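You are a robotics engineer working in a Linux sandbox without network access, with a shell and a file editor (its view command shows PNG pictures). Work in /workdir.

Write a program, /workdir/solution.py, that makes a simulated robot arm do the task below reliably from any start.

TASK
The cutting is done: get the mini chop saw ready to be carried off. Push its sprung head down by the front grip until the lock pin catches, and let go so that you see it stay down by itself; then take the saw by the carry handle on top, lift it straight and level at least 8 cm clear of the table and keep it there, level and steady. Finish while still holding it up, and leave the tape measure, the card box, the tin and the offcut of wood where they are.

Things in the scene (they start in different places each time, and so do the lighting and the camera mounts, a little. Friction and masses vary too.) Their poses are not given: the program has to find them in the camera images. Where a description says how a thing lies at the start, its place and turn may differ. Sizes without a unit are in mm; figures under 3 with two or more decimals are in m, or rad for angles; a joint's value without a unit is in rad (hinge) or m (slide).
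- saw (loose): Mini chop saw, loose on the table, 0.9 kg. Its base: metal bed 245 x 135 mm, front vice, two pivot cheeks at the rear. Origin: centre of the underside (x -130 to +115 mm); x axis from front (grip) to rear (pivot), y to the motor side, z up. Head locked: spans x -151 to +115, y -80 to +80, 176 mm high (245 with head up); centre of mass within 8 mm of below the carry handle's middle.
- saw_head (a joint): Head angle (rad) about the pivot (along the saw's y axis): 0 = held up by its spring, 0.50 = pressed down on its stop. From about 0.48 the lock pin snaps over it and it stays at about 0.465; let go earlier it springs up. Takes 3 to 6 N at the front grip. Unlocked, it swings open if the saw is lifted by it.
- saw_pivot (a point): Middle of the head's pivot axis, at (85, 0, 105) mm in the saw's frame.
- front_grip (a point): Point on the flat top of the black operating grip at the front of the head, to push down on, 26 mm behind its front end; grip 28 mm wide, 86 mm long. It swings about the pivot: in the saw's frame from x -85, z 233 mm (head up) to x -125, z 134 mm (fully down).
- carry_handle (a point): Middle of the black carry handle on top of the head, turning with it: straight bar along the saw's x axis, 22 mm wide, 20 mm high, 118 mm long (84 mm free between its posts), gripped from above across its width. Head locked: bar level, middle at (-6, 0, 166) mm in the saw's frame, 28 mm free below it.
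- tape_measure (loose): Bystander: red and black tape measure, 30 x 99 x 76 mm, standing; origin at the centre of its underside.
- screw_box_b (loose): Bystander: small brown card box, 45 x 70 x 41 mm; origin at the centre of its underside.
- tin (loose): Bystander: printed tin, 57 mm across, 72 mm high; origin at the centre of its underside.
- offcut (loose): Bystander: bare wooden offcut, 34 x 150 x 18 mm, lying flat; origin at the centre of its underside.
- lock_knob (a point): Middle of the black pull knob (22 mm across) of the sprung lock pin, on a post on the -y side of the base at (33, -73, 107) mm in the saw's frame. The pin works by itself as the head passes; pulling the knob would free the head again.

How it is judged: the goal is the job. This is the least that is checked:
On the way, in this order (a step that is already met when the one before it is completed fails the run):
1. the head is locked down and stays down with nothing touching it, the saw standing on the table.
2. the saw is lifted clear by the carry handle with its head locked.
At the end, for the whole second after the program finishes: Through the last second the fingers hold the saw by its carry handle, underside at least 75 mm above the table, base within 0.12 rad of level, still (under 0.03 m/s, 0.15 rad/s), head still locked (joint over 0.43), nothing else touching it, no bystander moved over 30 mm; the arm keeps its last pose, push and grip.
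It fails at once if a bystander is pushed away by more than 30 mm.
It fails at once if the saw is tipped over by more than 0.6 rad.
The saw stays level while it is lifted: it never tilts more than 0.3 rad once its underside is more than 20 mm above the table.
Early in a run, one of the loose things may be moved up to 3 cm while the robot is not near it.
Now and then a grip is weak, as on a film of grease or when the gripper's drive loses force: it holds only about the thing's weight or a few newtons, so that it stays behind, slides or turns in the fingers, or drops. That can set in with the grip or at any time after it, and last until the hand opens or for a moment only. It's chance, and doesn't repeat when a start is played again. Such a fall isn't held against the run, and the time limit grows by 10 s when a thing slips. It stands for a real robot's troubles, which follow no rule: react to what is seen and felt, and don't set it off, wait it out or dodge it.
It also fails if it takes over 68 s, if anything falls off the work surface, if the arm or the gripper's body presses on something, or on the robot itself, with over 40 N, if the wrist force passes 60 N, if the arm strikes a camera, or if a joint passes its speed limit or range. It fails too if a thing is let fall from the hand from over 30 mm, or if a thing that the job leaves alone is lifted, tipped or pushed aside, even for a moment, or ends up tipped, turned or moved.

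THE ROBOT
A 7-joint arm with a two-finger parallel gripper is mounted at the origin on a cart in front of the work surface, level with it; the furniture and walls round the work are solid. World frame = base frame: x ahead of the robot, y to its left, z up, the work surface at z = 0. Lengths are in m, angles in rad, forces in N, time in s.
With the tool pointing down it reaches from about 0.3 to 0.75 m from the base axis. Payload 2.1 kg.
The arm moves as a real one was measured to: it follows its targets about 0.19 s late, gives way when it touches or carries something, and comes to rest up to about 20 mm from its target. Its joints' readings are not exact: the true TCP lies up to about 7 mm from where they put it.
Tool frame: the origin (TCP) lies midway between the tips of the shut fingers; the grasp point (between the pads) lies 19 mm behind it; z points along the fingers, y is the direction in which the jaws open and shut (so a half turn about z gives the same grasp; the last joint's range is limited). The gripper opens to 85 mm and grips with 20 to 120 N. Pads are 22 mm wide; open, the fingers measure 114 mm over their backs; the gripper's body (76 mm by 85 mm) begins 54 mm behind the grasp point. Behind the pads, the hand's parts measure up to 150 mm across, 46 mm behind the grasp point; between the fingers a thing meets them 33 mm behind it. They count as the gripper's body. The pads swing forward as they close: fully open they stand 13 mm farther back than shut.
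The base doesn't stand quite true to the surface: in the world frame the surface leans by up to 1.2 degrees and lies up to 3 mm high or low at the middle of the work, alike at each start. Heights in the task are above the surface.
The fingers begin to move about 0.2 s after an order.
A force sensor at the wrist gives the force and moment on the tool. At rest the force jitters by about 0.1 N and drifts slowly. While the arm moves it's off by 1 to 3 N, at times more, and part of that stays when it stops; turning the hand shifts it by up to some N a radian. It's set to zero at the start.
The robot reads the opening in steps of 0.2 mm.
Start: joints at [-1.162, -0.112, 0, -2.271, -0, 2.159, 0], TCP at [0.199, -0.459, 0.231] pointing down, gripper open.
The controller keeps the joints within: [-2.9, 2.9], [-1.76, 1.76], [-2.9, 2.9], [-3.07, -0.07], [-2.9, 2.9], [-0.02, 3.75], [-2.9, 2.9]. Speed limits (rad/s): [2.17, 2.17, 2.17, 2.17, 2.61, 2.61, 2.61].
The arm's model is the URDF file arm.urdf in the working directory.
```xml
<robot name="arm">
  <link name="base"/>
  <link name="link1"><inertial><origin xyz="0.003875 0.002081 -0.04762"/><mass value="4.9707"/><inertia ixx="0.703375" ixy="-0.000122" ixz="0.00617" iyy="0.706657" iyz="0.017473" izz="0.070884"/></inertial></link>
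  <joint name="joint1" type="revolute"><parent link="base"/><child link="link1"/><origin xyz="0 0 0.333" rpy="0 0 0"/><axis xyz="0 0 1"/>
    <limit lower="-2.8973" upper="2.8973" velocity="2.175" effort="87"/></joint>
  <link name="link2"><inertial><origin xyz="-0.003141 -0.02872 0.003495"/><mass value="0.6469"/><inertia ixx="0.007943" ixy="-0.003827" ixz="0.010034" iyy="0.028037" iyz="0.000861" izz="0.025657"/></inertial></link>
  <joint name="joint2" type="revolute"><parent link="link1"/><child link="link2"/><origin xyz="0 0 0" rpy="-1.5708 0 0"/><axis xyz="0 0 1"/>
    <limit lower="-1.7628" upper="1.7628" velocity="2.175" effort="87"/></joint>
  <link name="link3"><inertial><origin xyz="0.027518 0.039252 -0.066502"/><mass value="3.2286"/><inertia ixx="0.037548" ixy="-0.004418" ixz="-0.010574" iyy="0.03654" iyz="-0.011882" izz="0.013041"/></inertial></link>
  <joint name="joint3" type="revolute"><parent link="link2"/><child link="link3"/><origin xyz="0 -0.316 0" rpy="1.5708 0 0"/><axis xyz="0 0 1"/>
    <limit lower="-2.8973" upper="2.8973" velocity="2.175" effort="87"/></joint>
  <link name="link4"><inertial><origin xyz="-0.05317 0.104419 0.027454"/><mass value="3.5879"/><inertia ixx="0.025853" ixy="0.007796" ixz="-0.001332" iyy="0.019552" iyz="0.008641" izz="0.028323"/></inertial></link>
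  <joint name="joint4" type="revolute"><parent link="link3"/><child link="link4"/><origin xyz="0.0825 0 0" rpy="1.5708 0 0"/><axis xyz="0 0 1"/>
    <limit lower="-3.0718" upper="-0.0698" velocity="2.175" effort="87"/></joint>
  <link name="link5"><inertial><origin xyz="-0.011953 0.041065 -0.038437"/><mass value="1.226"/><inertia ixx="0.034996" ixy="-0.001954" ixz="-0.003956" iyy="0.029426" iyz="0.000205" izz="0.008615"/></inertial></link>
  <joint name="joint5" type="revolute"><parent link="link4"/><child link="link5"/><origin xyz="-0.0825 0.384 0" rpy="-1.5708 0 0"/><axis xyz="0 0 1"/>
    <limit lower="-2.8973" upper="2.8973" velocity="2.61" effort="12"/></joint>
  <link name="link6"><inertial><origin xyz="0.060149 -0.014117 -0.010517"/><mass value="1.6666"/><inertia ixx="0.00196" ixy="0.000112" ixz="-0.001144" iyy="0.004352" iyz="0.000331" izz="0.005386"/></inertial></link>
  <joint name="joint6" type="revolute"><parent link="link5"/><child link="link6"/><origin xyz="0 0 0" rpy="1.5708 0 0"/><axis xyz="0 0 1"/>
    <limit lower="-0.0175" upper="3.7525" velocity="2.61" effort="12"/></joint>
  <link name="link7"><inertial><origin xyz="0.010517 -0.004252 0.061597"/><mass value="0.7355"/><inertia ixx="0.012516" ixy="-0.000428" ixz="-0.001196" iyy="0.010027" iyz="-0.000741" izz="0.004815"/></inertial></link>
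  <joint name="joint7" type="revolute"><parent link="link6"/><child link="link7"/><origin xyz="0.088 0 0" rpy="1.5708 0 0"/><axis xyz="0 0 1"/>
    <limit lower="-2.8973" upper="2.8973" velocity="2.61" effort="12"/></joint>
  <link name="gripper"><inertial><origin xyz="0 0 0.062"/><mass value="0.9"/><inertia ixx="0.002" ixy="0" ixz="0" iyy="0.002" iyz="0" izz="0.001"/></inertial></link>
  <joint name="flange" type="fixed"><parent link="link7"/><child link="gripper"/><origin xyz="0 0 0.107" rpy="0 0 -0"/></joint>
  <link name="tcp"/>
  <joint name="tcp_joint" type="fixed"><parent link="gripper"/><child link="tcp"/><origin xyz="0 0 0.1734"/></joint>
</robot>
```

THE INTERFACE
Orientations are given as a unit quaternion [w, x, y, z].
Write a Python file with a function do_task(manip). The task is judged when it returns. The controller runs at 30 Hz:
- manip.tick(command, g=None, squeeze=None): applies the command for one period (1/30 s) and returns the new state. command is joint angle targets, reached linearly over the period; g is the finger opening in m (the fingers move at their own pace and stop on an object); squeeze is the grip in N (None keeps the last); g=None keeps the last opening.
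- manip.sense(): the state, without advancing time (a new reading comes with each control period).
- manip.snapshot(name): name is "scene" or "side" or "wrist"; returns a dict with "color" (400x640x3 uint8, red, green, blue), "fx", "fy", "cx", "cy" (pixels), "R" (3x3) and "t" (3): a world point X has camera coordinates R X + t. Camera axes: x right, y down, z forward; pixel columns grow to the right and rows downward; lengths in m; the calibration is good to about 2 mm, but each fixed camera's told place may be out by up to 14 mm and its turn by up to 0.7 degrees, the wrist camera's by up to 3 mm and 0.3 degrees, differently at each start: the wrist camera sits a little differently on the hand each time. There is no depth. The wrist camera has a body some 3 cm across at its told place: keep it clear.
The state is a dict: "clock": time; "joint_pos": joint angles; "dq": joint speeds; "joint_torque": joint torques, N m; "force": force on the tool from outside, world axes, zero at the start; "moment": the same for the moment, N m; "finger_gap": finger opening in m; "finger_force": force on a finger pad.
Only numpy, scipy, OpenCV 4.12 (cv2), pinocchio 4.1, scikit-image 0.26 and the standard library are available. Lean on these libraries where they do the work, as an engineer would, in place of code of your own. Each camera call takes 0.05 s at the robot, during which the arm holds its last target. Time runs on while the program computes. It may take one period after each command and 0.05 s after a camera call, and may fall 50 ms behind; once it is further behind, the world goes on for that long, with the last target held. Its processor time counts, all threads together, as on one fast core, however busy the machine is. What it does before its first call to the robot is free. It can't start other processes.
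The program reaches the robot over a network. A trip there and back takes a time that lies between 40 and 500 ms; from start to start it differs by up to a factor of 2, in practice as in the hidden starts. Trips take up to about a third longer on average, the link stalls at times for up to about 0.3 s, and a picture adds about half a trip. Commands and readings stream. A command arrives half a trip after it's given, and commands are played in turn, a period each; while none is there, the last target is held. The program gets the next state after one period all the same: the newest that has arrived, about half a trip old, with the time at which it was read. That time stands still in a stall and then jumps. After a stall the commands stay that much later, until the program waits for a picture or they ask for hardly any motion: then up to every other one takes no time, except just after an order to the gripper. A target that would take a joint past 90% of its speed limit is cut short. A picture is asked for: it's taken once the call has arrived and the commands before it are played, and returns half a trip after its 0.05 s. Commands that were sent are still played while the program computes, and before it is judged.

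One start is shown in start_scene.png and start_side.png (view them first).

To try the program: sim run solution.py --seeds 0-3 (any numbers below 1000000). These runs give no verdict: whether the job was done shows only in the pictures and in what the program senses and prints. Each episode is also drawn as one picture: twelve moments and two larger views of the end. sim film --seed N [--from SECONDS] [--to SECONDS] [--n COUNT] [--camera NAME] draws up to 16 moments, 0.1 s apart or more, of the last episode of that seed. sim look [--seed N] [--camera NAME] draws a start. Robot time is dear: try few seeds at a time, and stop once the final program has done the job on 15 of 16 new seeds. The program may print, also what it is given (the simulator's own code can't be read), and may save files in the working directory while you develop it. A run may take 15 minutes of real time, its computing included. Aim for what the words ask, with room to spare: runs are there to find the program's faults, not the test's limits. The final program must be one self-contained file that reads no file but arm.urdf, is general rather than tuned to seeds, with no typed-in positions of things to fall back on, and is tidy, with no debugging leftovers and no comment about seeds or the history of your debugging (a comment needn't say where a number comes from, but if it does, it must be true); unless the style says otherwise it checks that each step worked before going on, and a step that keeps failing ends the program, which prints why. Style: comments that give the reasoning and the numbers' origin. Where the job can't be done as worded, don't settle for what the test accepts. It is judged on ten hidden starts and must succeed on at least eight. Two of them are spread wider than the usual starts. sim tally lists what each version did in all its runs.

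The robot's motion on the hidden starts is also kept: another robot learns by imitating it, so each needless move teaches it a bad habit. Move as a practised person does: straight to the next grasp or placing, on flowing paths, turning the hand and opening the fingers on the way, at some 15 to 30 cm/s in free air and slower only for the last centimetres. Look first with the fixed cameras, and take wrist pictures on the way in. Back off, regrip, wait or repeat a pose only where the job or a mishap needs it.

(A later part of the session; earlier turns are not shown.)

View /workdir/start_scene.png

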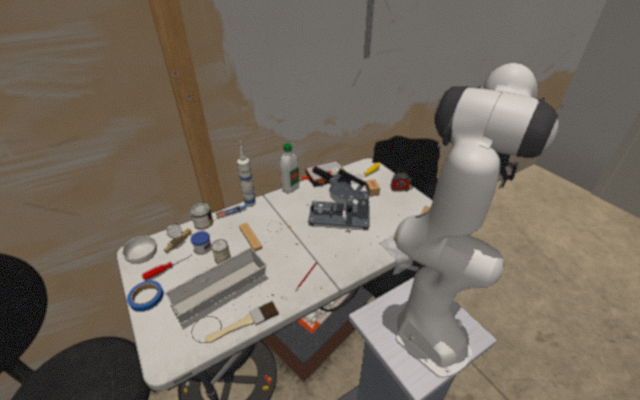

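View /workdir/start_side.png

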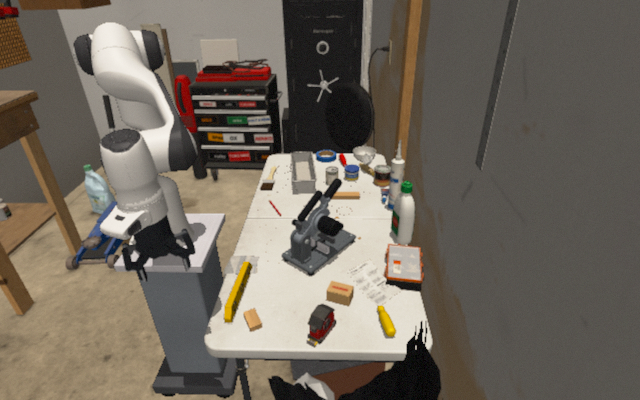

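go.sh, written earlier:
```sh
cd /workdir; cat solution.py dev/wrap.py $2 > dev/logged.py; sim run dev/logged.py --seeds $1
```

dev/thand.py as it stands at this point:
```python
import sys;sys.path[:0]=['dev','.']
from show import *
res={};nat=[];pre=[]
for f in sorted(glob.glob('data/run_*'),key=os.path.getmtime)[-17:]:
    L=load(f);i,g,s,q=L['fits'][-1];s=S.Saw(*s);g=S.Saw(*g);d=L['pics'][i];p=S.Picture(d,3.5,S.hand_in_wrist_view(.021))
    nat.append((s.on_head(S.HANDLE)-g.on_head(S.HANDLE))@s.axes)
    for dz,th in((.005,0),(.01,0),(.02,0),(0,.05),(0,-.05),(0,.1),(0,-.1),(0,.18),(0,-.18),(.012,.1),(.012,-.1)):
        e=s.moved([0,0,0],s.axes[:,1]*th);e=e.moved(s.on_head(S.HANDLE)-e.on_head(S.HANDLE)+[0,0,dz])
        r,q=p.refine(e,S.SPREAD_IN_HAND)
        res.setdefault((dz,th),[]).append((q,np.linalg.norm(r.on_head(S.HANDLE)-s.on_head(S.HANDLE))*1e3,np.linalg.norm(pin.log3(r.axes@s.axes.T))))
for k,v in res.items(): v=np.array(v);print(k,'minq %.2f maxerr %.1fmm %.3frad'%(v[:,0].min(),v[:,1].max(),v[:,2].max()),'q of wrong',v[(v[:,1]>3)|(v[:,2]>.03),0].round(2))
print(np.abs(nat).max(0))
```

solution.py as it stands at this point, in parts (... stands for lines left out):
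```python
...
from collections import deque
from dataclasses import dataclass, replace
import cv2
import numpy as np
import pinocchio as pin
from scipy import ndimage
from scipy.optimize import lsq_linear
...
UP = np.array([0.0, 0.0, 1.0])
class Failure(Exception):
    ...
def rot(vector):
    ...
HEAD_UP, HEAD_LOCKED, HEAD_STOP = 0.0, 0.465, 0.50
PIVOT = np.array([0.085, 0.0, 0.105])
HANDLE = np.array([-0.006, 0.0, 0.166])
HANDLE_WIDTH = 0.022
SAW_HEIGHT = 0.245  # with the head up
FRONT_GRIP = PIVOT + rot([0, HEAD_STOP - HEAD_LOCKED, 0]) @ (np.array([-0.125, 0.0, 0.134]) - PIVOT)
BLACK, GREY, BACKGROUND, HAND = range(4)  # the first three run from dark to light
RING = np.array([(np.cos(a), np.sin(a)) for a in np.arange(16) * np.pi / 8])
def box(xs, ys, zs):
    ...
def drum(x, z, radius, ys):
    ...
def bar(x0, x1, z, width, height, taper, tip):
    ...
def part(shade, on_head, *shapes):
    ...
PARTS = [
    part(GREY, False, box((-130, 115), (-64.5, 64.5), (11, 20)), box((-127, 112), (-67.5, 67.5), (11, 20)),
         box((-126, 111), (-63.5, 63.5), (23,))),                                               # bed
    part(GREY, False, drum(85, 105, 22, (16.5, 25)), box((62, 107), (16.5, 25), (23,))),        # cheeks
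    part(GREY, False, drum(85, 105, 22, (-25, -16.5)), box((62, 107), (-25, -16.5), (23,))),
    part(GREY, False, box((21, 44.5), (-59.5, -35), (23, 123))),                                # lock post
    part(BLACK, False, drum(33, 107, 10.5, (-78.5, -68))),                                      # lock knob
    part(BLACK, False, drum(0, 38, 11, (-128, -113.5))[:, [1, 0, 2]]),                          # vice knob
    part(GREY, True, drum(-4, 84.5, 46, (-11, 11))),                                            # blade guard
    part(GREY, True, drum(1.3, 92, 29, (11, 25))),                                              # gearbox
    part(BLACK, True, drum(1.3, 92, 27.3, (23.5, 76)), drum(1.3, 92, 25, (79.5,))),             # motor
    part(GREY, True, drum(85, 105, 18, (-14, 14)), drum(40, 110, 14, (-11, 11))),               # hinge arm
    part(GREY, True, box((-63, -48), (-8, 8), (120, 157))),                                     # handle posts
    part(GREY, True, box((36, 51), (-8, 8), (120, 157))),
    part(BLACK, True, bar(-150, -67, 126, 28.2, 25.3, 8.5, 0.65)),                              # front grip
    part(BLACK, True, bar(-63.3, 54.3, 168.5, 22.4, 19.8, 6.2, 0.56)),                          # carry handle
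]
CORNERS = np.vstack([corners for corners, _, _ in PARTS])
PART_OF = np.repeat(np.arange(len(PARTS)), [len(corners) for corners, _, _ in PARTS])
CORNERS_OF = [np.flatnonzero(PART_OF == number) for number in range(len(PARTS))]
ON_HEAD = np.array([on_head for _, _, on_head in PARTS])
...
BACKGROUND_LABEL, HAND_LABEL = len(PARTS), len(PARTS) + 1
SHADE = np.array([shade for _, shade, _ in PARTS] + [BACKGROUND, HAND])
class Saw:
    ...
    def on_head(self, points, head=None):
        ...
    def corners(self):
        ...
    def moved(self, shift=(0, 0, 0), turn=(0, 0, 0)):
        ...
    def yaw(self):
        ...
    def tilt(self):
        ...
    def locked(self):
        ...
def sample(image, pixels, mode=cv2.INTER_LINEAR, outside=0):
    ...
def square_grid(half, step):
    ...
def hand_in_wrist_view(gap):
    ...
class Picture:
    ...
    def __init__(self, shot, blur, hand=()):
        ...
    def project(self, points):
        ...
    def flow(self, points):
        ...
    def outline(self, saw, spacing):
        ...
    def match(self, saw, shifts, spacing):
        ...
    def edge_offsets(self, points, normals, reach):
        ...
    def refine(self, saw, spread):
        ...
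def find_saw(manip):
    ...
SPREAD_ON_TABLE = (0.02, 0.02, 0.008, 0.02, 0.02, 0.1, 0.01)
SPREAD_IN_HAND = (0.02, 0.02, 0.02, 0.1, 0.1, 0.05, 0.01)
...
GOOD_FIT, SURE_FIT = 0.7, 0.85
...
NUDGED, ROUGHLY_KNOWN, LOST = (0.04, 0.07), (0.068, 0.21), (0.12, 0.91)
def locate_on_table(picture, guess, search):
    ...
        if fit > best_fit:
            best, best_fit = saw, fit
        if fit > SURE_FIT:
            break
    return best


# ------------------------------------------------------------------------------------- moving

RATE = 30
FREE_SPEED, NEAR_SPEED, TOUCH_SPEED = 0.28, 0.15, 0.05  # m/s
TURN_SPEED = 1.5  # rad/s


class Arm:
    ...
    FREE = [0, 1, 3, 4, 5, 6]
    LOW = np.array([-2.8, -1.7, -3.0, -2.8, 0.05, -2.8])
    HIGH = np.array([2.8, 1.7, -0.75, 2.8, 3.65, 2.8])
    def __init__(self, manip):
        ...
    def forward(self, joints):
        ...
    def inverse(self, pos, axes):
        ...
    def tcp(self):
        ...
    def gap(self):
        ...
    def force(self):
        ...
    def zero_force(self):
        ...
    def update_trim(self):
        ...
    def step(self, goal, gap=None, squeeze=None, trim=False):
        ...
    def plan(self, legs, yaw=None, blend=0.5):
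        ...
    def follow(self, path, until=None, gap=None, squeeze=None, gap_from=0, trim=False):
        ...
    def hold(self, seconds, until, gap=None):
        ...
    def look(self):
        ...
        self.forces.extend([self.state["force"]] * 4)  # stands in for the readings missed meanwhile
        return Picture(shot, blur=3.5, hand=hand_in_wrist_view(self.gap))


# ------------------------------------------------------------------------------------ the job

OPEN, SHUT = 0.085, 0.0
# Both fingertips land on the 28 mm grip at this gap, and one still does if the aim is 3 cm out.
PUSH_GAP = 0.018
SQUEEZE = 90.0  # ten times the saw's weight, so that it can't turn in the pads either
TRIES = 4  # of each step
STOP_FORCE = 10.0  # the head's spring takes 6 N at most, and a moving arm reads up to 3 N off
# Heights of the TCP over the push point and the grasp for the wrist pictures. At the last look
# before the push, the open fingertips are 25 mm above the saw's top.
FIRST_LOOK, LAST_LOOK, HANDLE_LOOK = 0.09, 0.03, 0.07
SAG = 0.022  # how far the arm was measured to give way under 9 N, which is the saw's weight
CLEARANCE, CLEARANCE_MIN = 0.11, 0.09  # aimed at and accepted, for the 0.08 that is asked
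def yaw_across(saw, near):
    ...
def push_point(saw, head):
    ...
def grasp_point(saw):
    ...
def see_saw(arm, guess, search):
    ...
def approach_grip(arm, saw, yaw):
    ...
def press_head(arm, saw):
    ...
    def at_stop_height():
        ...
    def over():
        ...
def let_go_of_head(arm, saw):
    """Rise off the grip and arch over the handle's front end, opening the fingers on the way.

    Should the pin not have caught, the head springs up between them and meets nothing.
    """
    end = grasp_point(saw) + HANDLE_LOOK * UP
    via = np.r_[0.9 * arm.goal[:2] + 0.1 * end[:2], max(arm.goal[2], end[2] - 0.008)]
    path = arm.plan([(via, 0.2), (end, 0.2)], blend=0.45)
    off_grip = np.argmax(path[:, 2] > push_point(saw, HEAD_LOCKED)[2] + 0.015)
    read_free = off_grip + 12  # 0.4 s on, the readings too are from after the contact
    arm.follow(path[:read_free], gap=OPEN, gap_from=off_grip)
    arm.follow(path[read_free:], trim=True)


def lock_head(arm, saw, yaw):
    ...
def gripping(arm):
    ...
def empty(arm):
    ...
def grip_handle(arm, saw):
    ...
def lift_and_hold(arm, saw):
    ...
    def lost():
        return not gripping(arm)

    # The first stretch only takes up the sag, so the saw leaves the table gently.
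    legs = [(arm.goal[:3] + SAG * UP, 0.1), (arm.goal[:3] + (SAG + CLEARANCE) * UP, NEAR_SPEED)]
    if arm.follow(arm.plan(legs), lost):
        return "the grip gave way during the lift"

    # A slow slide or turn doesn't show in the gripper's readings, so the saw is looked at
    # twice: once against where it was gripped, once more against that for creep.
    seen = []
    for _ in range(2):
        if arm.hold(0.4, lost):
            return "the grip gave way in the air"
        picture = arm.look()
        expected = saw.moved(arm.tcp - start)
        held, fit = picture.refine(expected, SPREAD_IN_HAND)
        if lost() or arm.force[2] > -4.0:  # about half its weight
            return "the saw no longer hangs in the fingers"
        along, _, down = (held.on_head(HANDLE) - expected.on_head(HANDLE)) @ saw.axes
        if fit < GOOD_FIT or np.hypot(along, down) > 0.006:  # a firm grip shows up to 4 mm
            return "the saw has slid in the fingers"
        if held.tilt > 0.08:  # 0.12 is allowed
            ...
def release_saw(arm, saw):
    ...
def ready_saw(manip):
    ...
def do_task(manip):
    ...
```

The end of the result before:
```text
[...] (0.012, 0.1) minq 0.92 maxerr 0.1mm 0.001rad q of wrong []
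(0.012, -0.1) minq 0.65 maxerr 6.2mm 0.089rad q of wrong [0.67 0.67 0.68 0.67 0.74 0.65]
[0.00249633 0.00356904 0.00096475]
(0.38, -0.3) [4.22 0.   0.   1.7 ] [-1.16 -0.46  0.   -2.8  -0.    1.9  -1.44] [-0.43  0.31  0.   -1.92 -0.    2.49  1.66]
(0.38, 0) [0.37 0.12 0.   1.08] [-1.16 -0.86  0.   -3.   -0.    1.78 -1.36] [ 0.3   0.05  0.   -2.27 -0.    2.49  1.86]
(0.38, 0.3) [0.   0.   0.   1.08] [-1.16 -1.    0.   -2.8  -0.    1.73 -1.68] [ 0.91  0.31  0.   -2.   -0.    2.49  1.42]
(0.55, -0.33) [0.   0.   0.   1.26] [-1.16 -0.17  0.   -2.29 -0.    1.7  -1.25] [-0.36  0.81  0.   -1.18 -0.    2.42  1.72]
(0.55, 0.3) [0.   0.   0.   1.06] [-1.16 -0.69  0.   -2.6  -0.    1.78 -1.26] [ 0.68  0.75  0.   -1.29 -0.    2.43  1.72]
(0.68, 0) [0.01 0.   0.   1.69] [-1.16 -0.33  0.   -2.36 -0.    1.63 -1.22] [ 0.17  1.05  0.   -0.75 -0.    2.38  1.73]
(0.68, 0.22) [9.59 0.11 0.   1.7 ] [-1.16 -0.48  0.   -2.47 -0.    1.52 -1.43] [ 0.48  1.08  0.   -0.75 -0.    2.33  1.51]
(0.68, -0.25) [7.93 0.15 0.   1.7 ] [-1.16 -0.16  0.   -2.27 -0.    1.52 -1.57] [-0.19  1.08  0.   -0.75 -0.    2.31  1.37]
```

```bash
cd /workdir; python3 - <<'E'
s=open('solution.py').read()
def rep(a,b):
    global s
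    assert s.count(a)==1,a
    s=s.replace(a,b)
rep('''# ------------------------------------------------------------------------------------- moving''','''def locate_in_hand(picture, expected):
    """The held saw's pose, or None if it isn't seen near where it was gripped.

    A weak grip lets it turn about the pads' axis, which the fit only follows for about 0.05 rad,
    so a doubtful fit is started again from such turns.
    """
    best, best_fit = None, GOOD_FIT
    for angle in (0, 0.08, -0.08, 0.16, -0.16):
        trial = expected.moved(turn=angle * expected.axes[:, 1])
        saw, fit = picture.refine(trial.moved(expected.on_head(HANDLE) - trial.on_head(HANDLE)), SPREAD_IN_HAND)
        if fit > best_fit:
            best, best_fit = saw, fit
        if fit > SURE_FIT:
            break
    return best


# ------------------------------------------------------------------------------------- moving''')
rep('''        held, fit = picture.refine(expected, SPREAD_IN_HAND)
        if lost() or arm.force[2] > -4.0:  # about half its weight
            return "the saw no longer hangs in the fingers"
''','''        if lost() or arm.force[2] > -4.0:  # about half its weight
            return "the saw no longer hangs in the fingers"
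        held = locate_in_hand(picture, expected)
        if not held or not held.locked:
            return "the saw is not seen in the hand as it was gripped"
''')
rep("if fit < GOOD_FIT or np.hypot(along, down) > 0.006:  # a firm grip shows up to 4 mm","if np.hypot(along, down) > 0.006:  # a firm grip was seen to give up to 3 mm")
open('solution.py','w').write(s)
t=open('dev/thand.py').read().replace("r,q=p.refine(e,S.SPREAD_IN_HAND)","r=S.locate_in_hand(p,e);q=1")
open('dev/thand.py','w').write(t)
E
python3 dev/thand.py; for s in 111 117 129 120 140; do bash dev/go.sh $s; done 2>&1 | cut -c1-130
```

```text
(0.005, 0) minq 1.00 maxerr 0.1mm 0.001rad q of wrong []
(0.01, 0) minq 1.00 maxerr 0.1mm 0.001rad q of wrong []
(0.02, 0) minq 1.00 maxerr 0.1mm 0.001rad q of wrong []
(0, 0.05) minq 1.00 maxerr 0.1mm 0.001rad q of wrong []
(0, -0.05) minq 1.00 maxerr 0.1mm 0.001rad q of wrong []
(0, 0.1) minq 1.00 maxerr 0.1mm 0.001rad q of wrong []
(0, -0.1) minq 1.00 maxerr 0.1mm 0.001rad q of wrong []
(0, 0.18) minq 1.00 maxerr 0.1mm 0.001rad q of wrong []
(0, -0.18) minq 1.00 maxerr 0.2mm 0.001rad q of wrong []
(0.012, 0.1) minq 1.00 maxerr 0.1mm 0.001rad q of wrong []
(0.012, -0.1) minq 1.00 maxerr 0.1mm 0.001rad q of wrong []
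[0.00249633 0.00356904 0.00096475]
seed 111: ran (13.38 s, 0.06 s of it while the program computed)
  peaks (forces smoothed over 0.04 s; joint_speed as a share of its limit): {'wrist_N': 12.26, 'joint_speed': 0.27}
  printed:
      fit t=2.58 q=0.98 [ 0.5288 -0.0765  0.0036] yaw 1.933 tilt 0.017 head -0.004 moved [-0.0014  0.0006  0.0033]
      fit t=3.44 q=0.97 [ 0.5027 -0.0636  0.003 ] yaw 1.933 tilt 0.017 head -0.005 moved [-0.0005  0.     -0.0009]
      fit t=7.47 q=0.97 [ 0.5045 -0.0606  0.0043] yaw 1.937 tilt 0.016 head 0.465 moved [-0.0004  0.0007  0.0014]
      fit t=11.00 q=0.94 [ 0.5025 -0.0578  0.113 ] yaw 1.940 tilt 0.014 head 0.463 moved [-0.0015  0.0013  0.    ]
      fit t=11.63 q=0.94 [ 0.5024 -0.0578  0.113 ] yaw 1.940 tilt 0.014 head 0.463 moved [-0.0015  0.0013 -0.    ]
    Done: the head is locked and the saw is held up, level and steady.
      log data/run_2166783.pkl snap 0.22
seed 111 drawn, picture: /workdir/pics/film_25_111.png
1 run
seed 117: ran (13.4 s, 0.08 s of it while the program computed)
  peaks (forces smoothed over 0.04 s; joint_speed as a share of its limit): {'wrist_N': 15.73, 'joint_speed': 0.3}
  printed:
      fit t=3.13 q=0.96 [ 0.5386 -0.035   0.0029] yaw -2.091 tilt 0.016 head 0.000 moved [-0.0002 -0.0018  0.0029]
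      fit t=4.01 q=0.98 [ 0.5386 -0.0341  0.0033] yaw -2.089 tilt 0.017 head -0.000 moved [0.0009 0.0023 0.0003]
      fit t=7.55 q=0.97 [ 0.5379 -0.0317  0.0019] yaw -2.085 tilt 0.016 head 0.467 moved [ 0.0009 -0.0005 -0.0016]
      fit t=11.09 q=0.93 [ 0.5377 -0.029   0.1119] yaw -2.083 tilt 0.014 head 0.464 moved [-0.0004  0.0022 -0.0002]
      fit t=11.69 q=0.93 [ 0.5376 -0.029   0.1119] yaw -2.083 tilt 0.014 head 0.464 moved [-0.0005  0.0022 -0.0002]
    Done: the head is locked and the saw is held up, level and steady.
      log data/run_2167034.pkl snap 0.20
seed 117 drawn, picture: /workdir/pics/film_26_117.png
1 run
seed 129: ran (13.08 s, 0.19 s of it while the program computed)
  peaks (forces smoothed over 0.04 s; joint_speed as a share of its limit): {'wrist_N': 17.75, 'joint_speed': 0.31}
  printed:
      fit t=2.52 q=0.91 [ 0.5783 -0.1519  0.0035] yaw -0.417 tilt 0.011 head -0.001 moved [-0.0021  0.0023  0.0037]
      fit t=3.51 q=0.94 [ 0.5788 -0.1505  0.0051] yaw -0.416 tilt 0.013 head -0.002 moved [-0.0003 -0.0003  0.002 ]
      fit t=7.11 q=0.96 [ 0.559  -0.1392  0.0032] yaw -0.414 tilt 0.018 head 0.466 moved [-0.002   0.0014 -0.0021]
      fit t=10.72 q=0.87 [ 0.5608 -0.1366  0.1116] yaw -0.410 tilt 0.029 head 0.457 moved [-0.0007  0.0002  0.0008]
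      fit t=11.35 q=0.87 [ 0.5608 -0.1366  0.1116] yaw -0.410 tilt 0.029 head 0.457 moved [-0.0007  0.0002  0.0008]
    Done: the head is locked and the saw is held up, level and steady.
      log data/run_2167265.pkl snap 0.16
seed 129 drawn, picture: /workdir/pics/film_27_129.png
1 run
seed 120: ran (13.67 s, 0.08 s of it while the program computed)
  peaks (forces smoothed over 0.04 s; joint_speed as a share of its limit): {'wrist_N': 20.57, 'joint_speed': 0.3}
  printed:
      fit t=2.40 q=0.94 [ 0.4936 -0.1938  0.0021] yaw -0.742 tilt 0.006 head -0.000 moved [ 0.0009 -0.0003  0.0021]
      fit t=3.45 q=0.96 [ 0.4945 -0.193   0.0018] yaw -0.744 tilt 0.005 head -0.000 moved [ 0.0013 -0.0023 -0.0002]
      fit t=7.29 q=0.94 [ 0.4851 -0.1705  0.0016] yaw -0.740 tilt 0.010 head 0.468 moved [ 0.0019  0.0001 -0.0006]
      fit t=11.10 q=0.93 [ 0.4854 -0.1677  0.1125] yaw -0.731 tilt 0.024 head 0.459 moved [-0.0023  0.0002  0.0016]
      fit t=11.82 q=0.93 [ 0.4854 -0.1677  0.1125] yaw -0.731 tilt 0.024 head 0.459 moved [-0.0023  0.0002  0.0016]
    Done: the head is locked and the saw is held up, level and steady.
      log data/run_2167559.pkl snap 0.28
seed 120 drawn, picture: /workdir/pics/film_28_120.png
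1 run
seed 140: ran (13.92 s, 0.17 s of it while the program computed)
  peaks (forces smoothed over 0.04 s; joint_speed as a share of its limit): {'wrist_N': 12.67, 'joint_speed': 0.36}
  printed:
      fit t=3.38 q=0.97 [ 0.6379 -0.0433  0.0073] yaw -1.825 tilt 0.019 head -0.001 moved [0.0004 0.001  0.0075]
      fit t=4.30 q=0.97 [ 0.638  -0.0422  0.0078] yaw -1.824 tilt 0.021 head -0.001 moved [ 0.0007 -0.0007  0.0008]
      fit t=7.98 q=0.97 [ 0.637  -0.0399  0.0065] yaw -1.820 tilt 0.019 head 0.466 moved [ 0.0004  0.0002 -0.0016]
      fit t=11.54 q=0.94 [ 0.6363 -0.0372  0.1154] yaw -1.818 tilt 0.018 head 0.463 moved [-0.001   0.002   0.0003]
      fit t=12.18 q=0.93 [ 0.6363 -0.0372  0.1155] yaw -1.818 tilt 0.018 head 0.463 moved [-0.001   0.002   0.0003]
    Done: the head is locked and the saw is held up, level and steady.
      log data/run_2167866.pkl snap 0.23
seed 140 drawn, picture: /workdir/pics/film_29_140.png
1 run
```

```bash
cd /workdir; sim film --seed 129 --from 3.5 --to 6.5 --n 16 --camera wrist; sim film --seed 120 --from 3.5 --to 6.5 --n 16 --camera wrist; python3 - <<'E'
import cv2,glob,os,numpy as np
fs=sorted(glob.glob('pics/part_*'),key=os.path.getmtime)[-2:]
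cv2.imwrite('dev/m2.png',np.vstack([np.hstack([cv2.imread(f)[j*225:(j+1)*225,i*300:i*300+240] for j in range(k*2,k*2+2) for i in range(4)]) for f in fs for k in range(2)]))
E
python3 dev/show.py data/run_2167559.pkl
```

View /workdir/dev/m2.png

View /workdir/dev/p.png

```text
picture: /workdir/pics/part_6_129.png
picture: /workdir/pics/part_7_120.png
```

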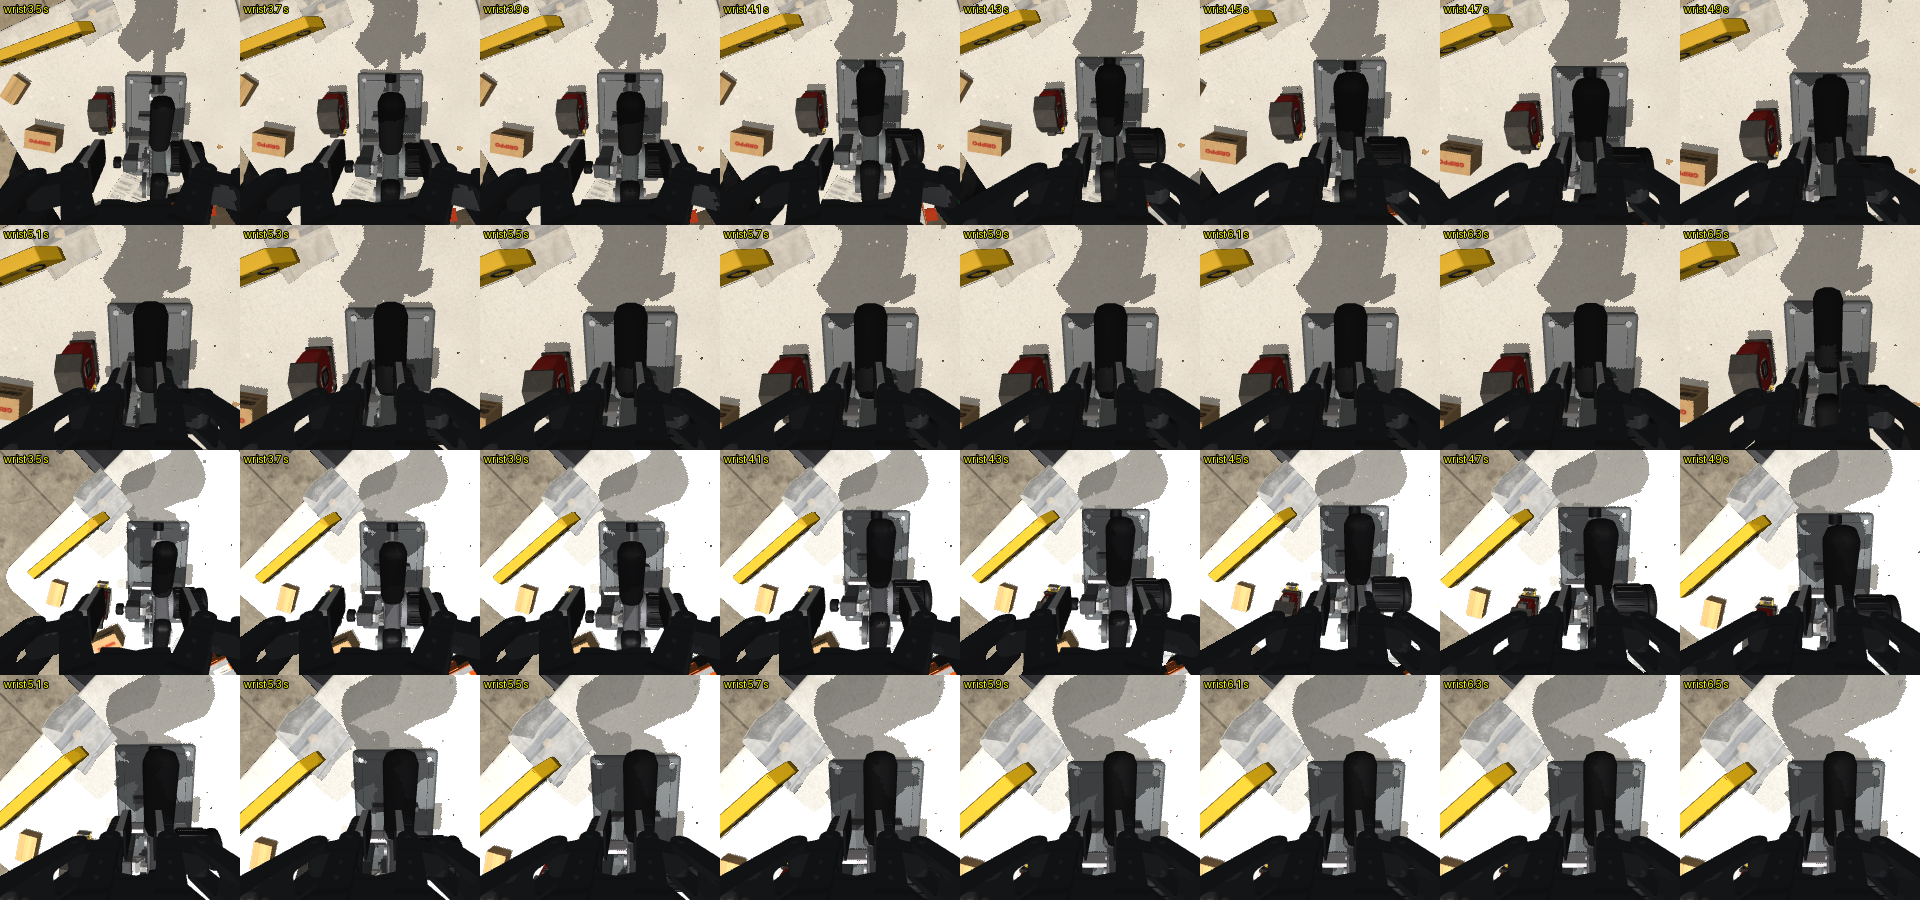

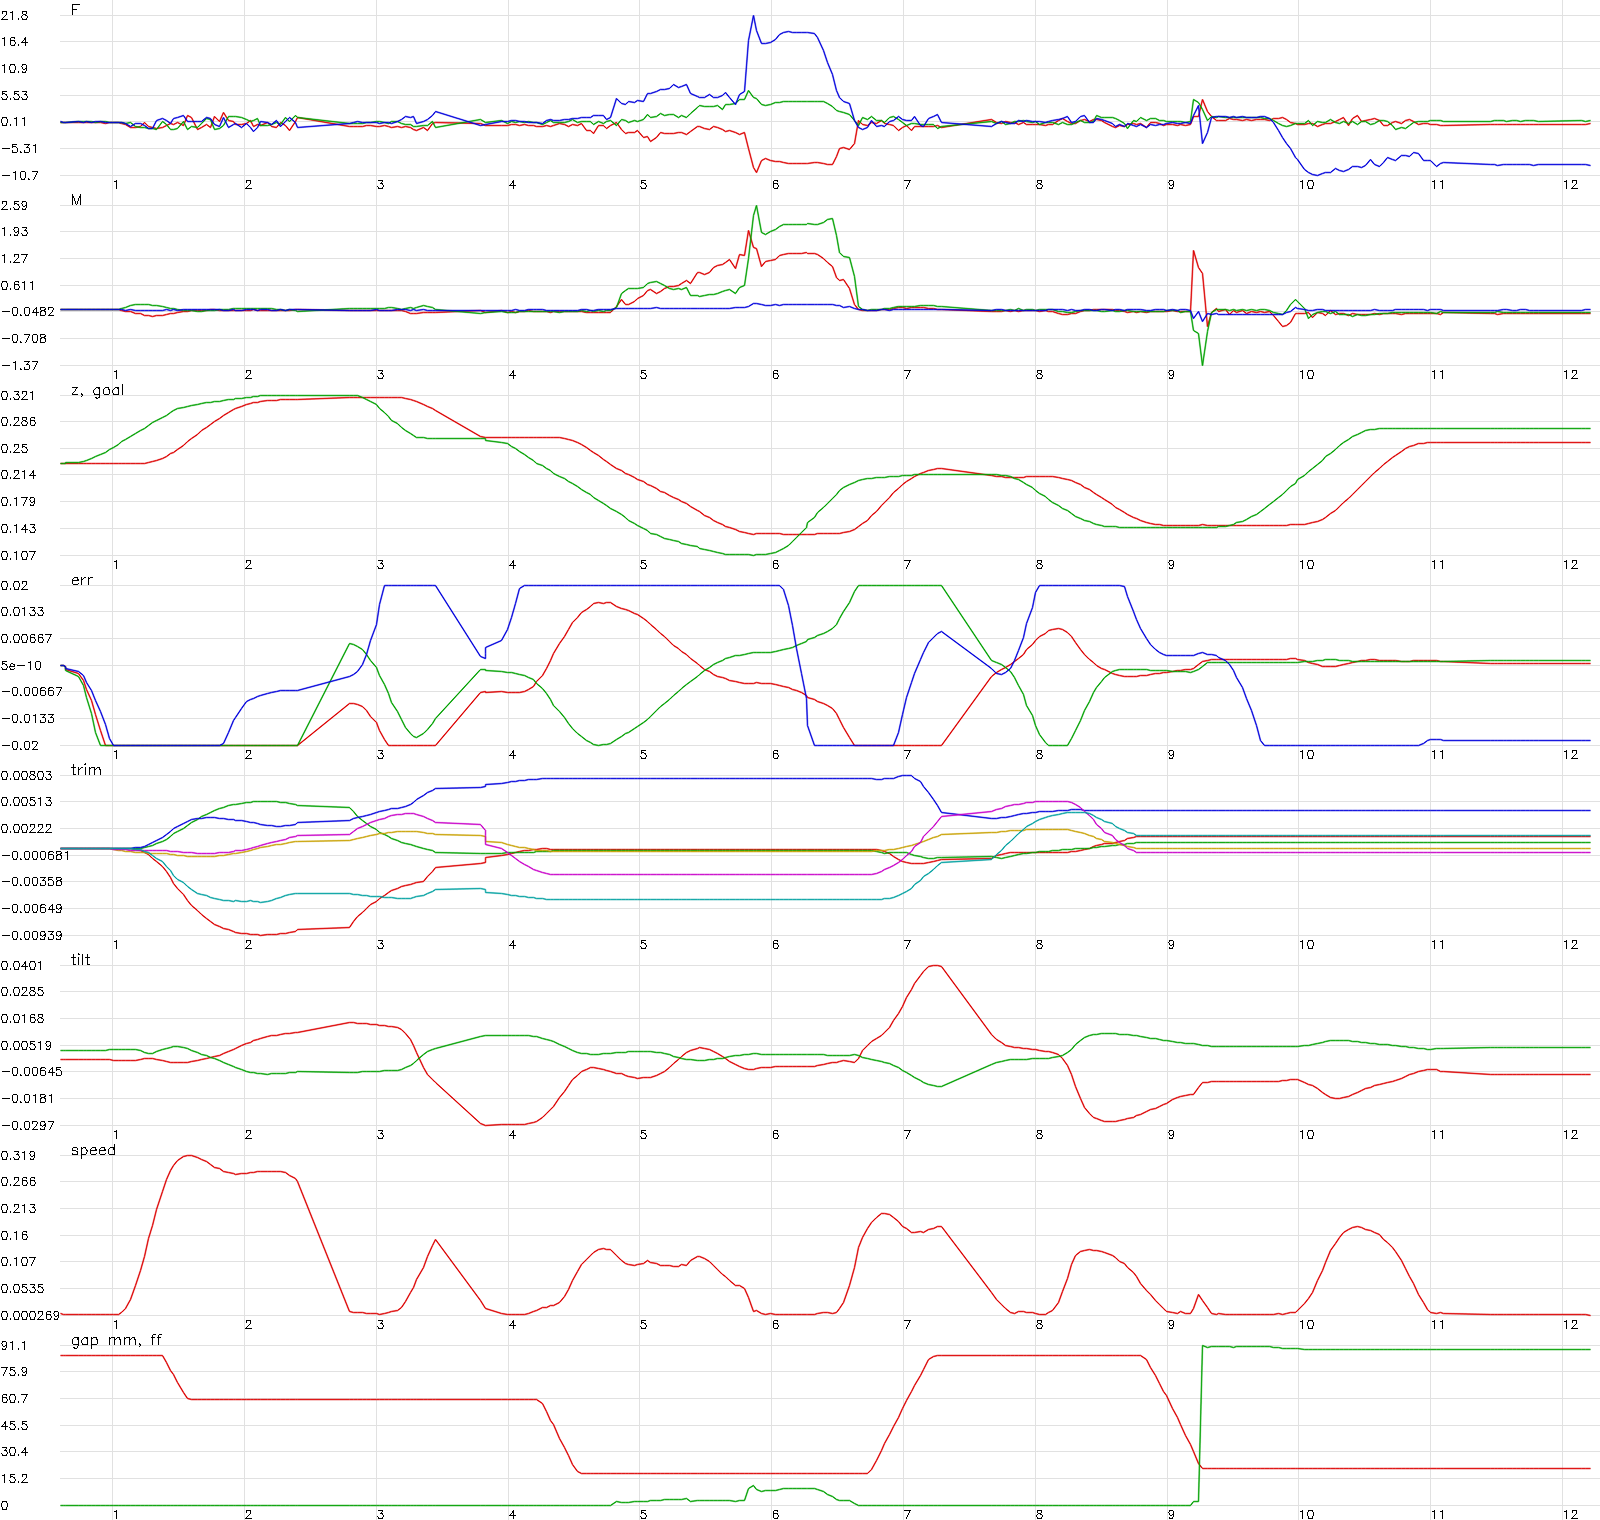

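```bash
cd /workdir; python3 - <<'E'
s=open('solution.py').read()
a="via = np.r_[0.9 * arm.goal[:2] + 0.1 * end[:2], max(arm.goal[2], end[2] - 0.008)]"
assert a in s
s=s.replace(a,"via = np.r_[arm.goal[:2], max(arm.goal[2], end[2] - 0.008)]")
a="# Both fingertips land on the 28 mm grip at this gap, and one still does if the aim is 3 cm out."
assert a in s
s=s.replace(a,"# Both fingertips land on the 28 mm grip at this gap, and one still does if the saw is nudged\n# nearly 3 cm sideways after the last look.")
open('solution.py','w').write(s)
E
cat > dev/i3.py <<'E'
# first push stops short of the pin, second is aimed 36 mm to the side
_ph=press_head;_n=[0]
def press_head(arm,saw):
    _n[0]+=1
    if _n[0]==1:
        arm.follow(arm.plan([(push_point(saw,h),.12) for h in np.linspace(0,.46,8)]),gap=PUSH_GAP); arm.hold(.3,None); return True
    if _n[0]==2: saw=saw.moved(.036*saw.axes[:,1])
    return _ph(arm,saw)
E
cat > dev/i4.py <<'E'
# readings 0.4 s older than the link gives them
_q=deque(maxlen=13);_t0=_M.tick
def _tick(s,c,g=None,squeeze=None):
    _q.append(_t0(s,c,g,squeeze)); return _q[0]
_M.tick=_tick
_s0=_M.snapshot
def _snap(s,n):
    d=_s0(s,n)
    if n=='wrist':
        for _ in range(12): _tick(s,_L['ticks'][-1][0])
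    return d
_M.snapshot=_snap
E
bash dev/go.sh 8 dev/i3.py | cut -c1-130; python3 dev/show.py; bash dev/go.sh 10 dev/i4.py | cut -c1-130
```

View /workdir/dev/p.png

```text
seed 8: ran (19.76 s, 0.09 s of it while the program computed)
  peaks (forces smoothed over 0.04 s; joint_speed as a share of its limit): {'wrist_N': 16.89, 'joint_speed': 0.37}
  printed:
      fit t=3.02 q=0.97 [0.5242 0.0674 0.0066] yaw -0.438 tilt 0.012 head -0.001 moved [-0.0017  0.0028  0.007 ]
      fit t=4.16 q=0.95 [0.5241 0.0694 0.0073] yaw -0.437 tilt 0.012 head -0.001 moved [ 0.0017 -0.0013  0.0011]
      fit t=7.51 q=0.94 [0.5223 0.0712 0.0057] yaw -0.434 tilt 0.014 head -0.007 moved [ 0.      0.0023 -0.0008]
    The head sprang up again.
      fit t=8.68 q=0.96 [0.5232 0.0685 0.0072] yaw -0.439 tilt 0.013 head 0.000 moved [-0.0017  0.0017  0.0018]
      fit t=9.53 q=0.96 [0.5233 0.0698 0.0075] yaw -0.437 tilt 0.013 head -0.001 moved [-0.0024  0.002   0.0008]
      fit t=13.72 q=0.97 [0.5223 0.0714 0.0058] yaw -0.433 tilt 0.018 head 0.466 moved [-0.     -0.0017 -0.002 ]
      fit t=17.43 q=0.92 [0.5225 0.0729 0.1159] yaw -0.431 tilt 0.035 head 0.459 moved [-0.0018  0.0005  0.0001]
      fit t=18.05 q=0.93 [0.5225 0.0729 0.1159] yaw -0.431 tilt 0.035 head 0.459 moved [-0.0018  0.0005  0.0001]
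    Done: the head is locked and the saw is held up, level and steady.
      log data/run_2168789.pkl snap 0.19
seed 8 drawn, picture: /workdir/pics/film_30_8.png
1 run
seed 10: ran (16.77 s, 0.05 s of it while the program computed)
  peaks (forces smoothed over 0.04 s; joint_speed as a share of its limit): {'wrist_N': 14.86, 'joint_speed': 0.33}
  printed:
      fit t=3.88 q=0.99 [0.5844 0.025  0.0037] yaw -2.565 tilt 0.023 head -0.001 moved [-0.0018  0.0018  0.0034]
      fit t=5.18 q=0.97 [0.5908 0.0064 0.0046] yaw -2.564 tilt 0.024 head -0.001 moved [-0.0019 -0.0004  0.0006]
      fit t=9.95 q=0.96 [0.5899 0.0081 0.0034] yaw -2.559 tilt 0.023 head 0.466 moved [-0.0001 -0.0002 -0.0013]
      fit t=14.28 q=0.93 [0.592  0.0115 0.1115] yaw -2.556 tilt 0.014 head 0.464 moved [0.0009 0.0011 0.0005]
      fit t=15.28 q=0.93 [0.5919 0.0115 0.1114] yaw -2.556 tilt 0.013 head 0.464 moved [0.0008 0.0011 0.0005]
    Done: the head is locked and the saw is held up, level and steady.
      log data/run_2169067.pkl snap 0.18
seed 10 drawn, picture: /workdir/pics/film_31_10.png
1 run
```

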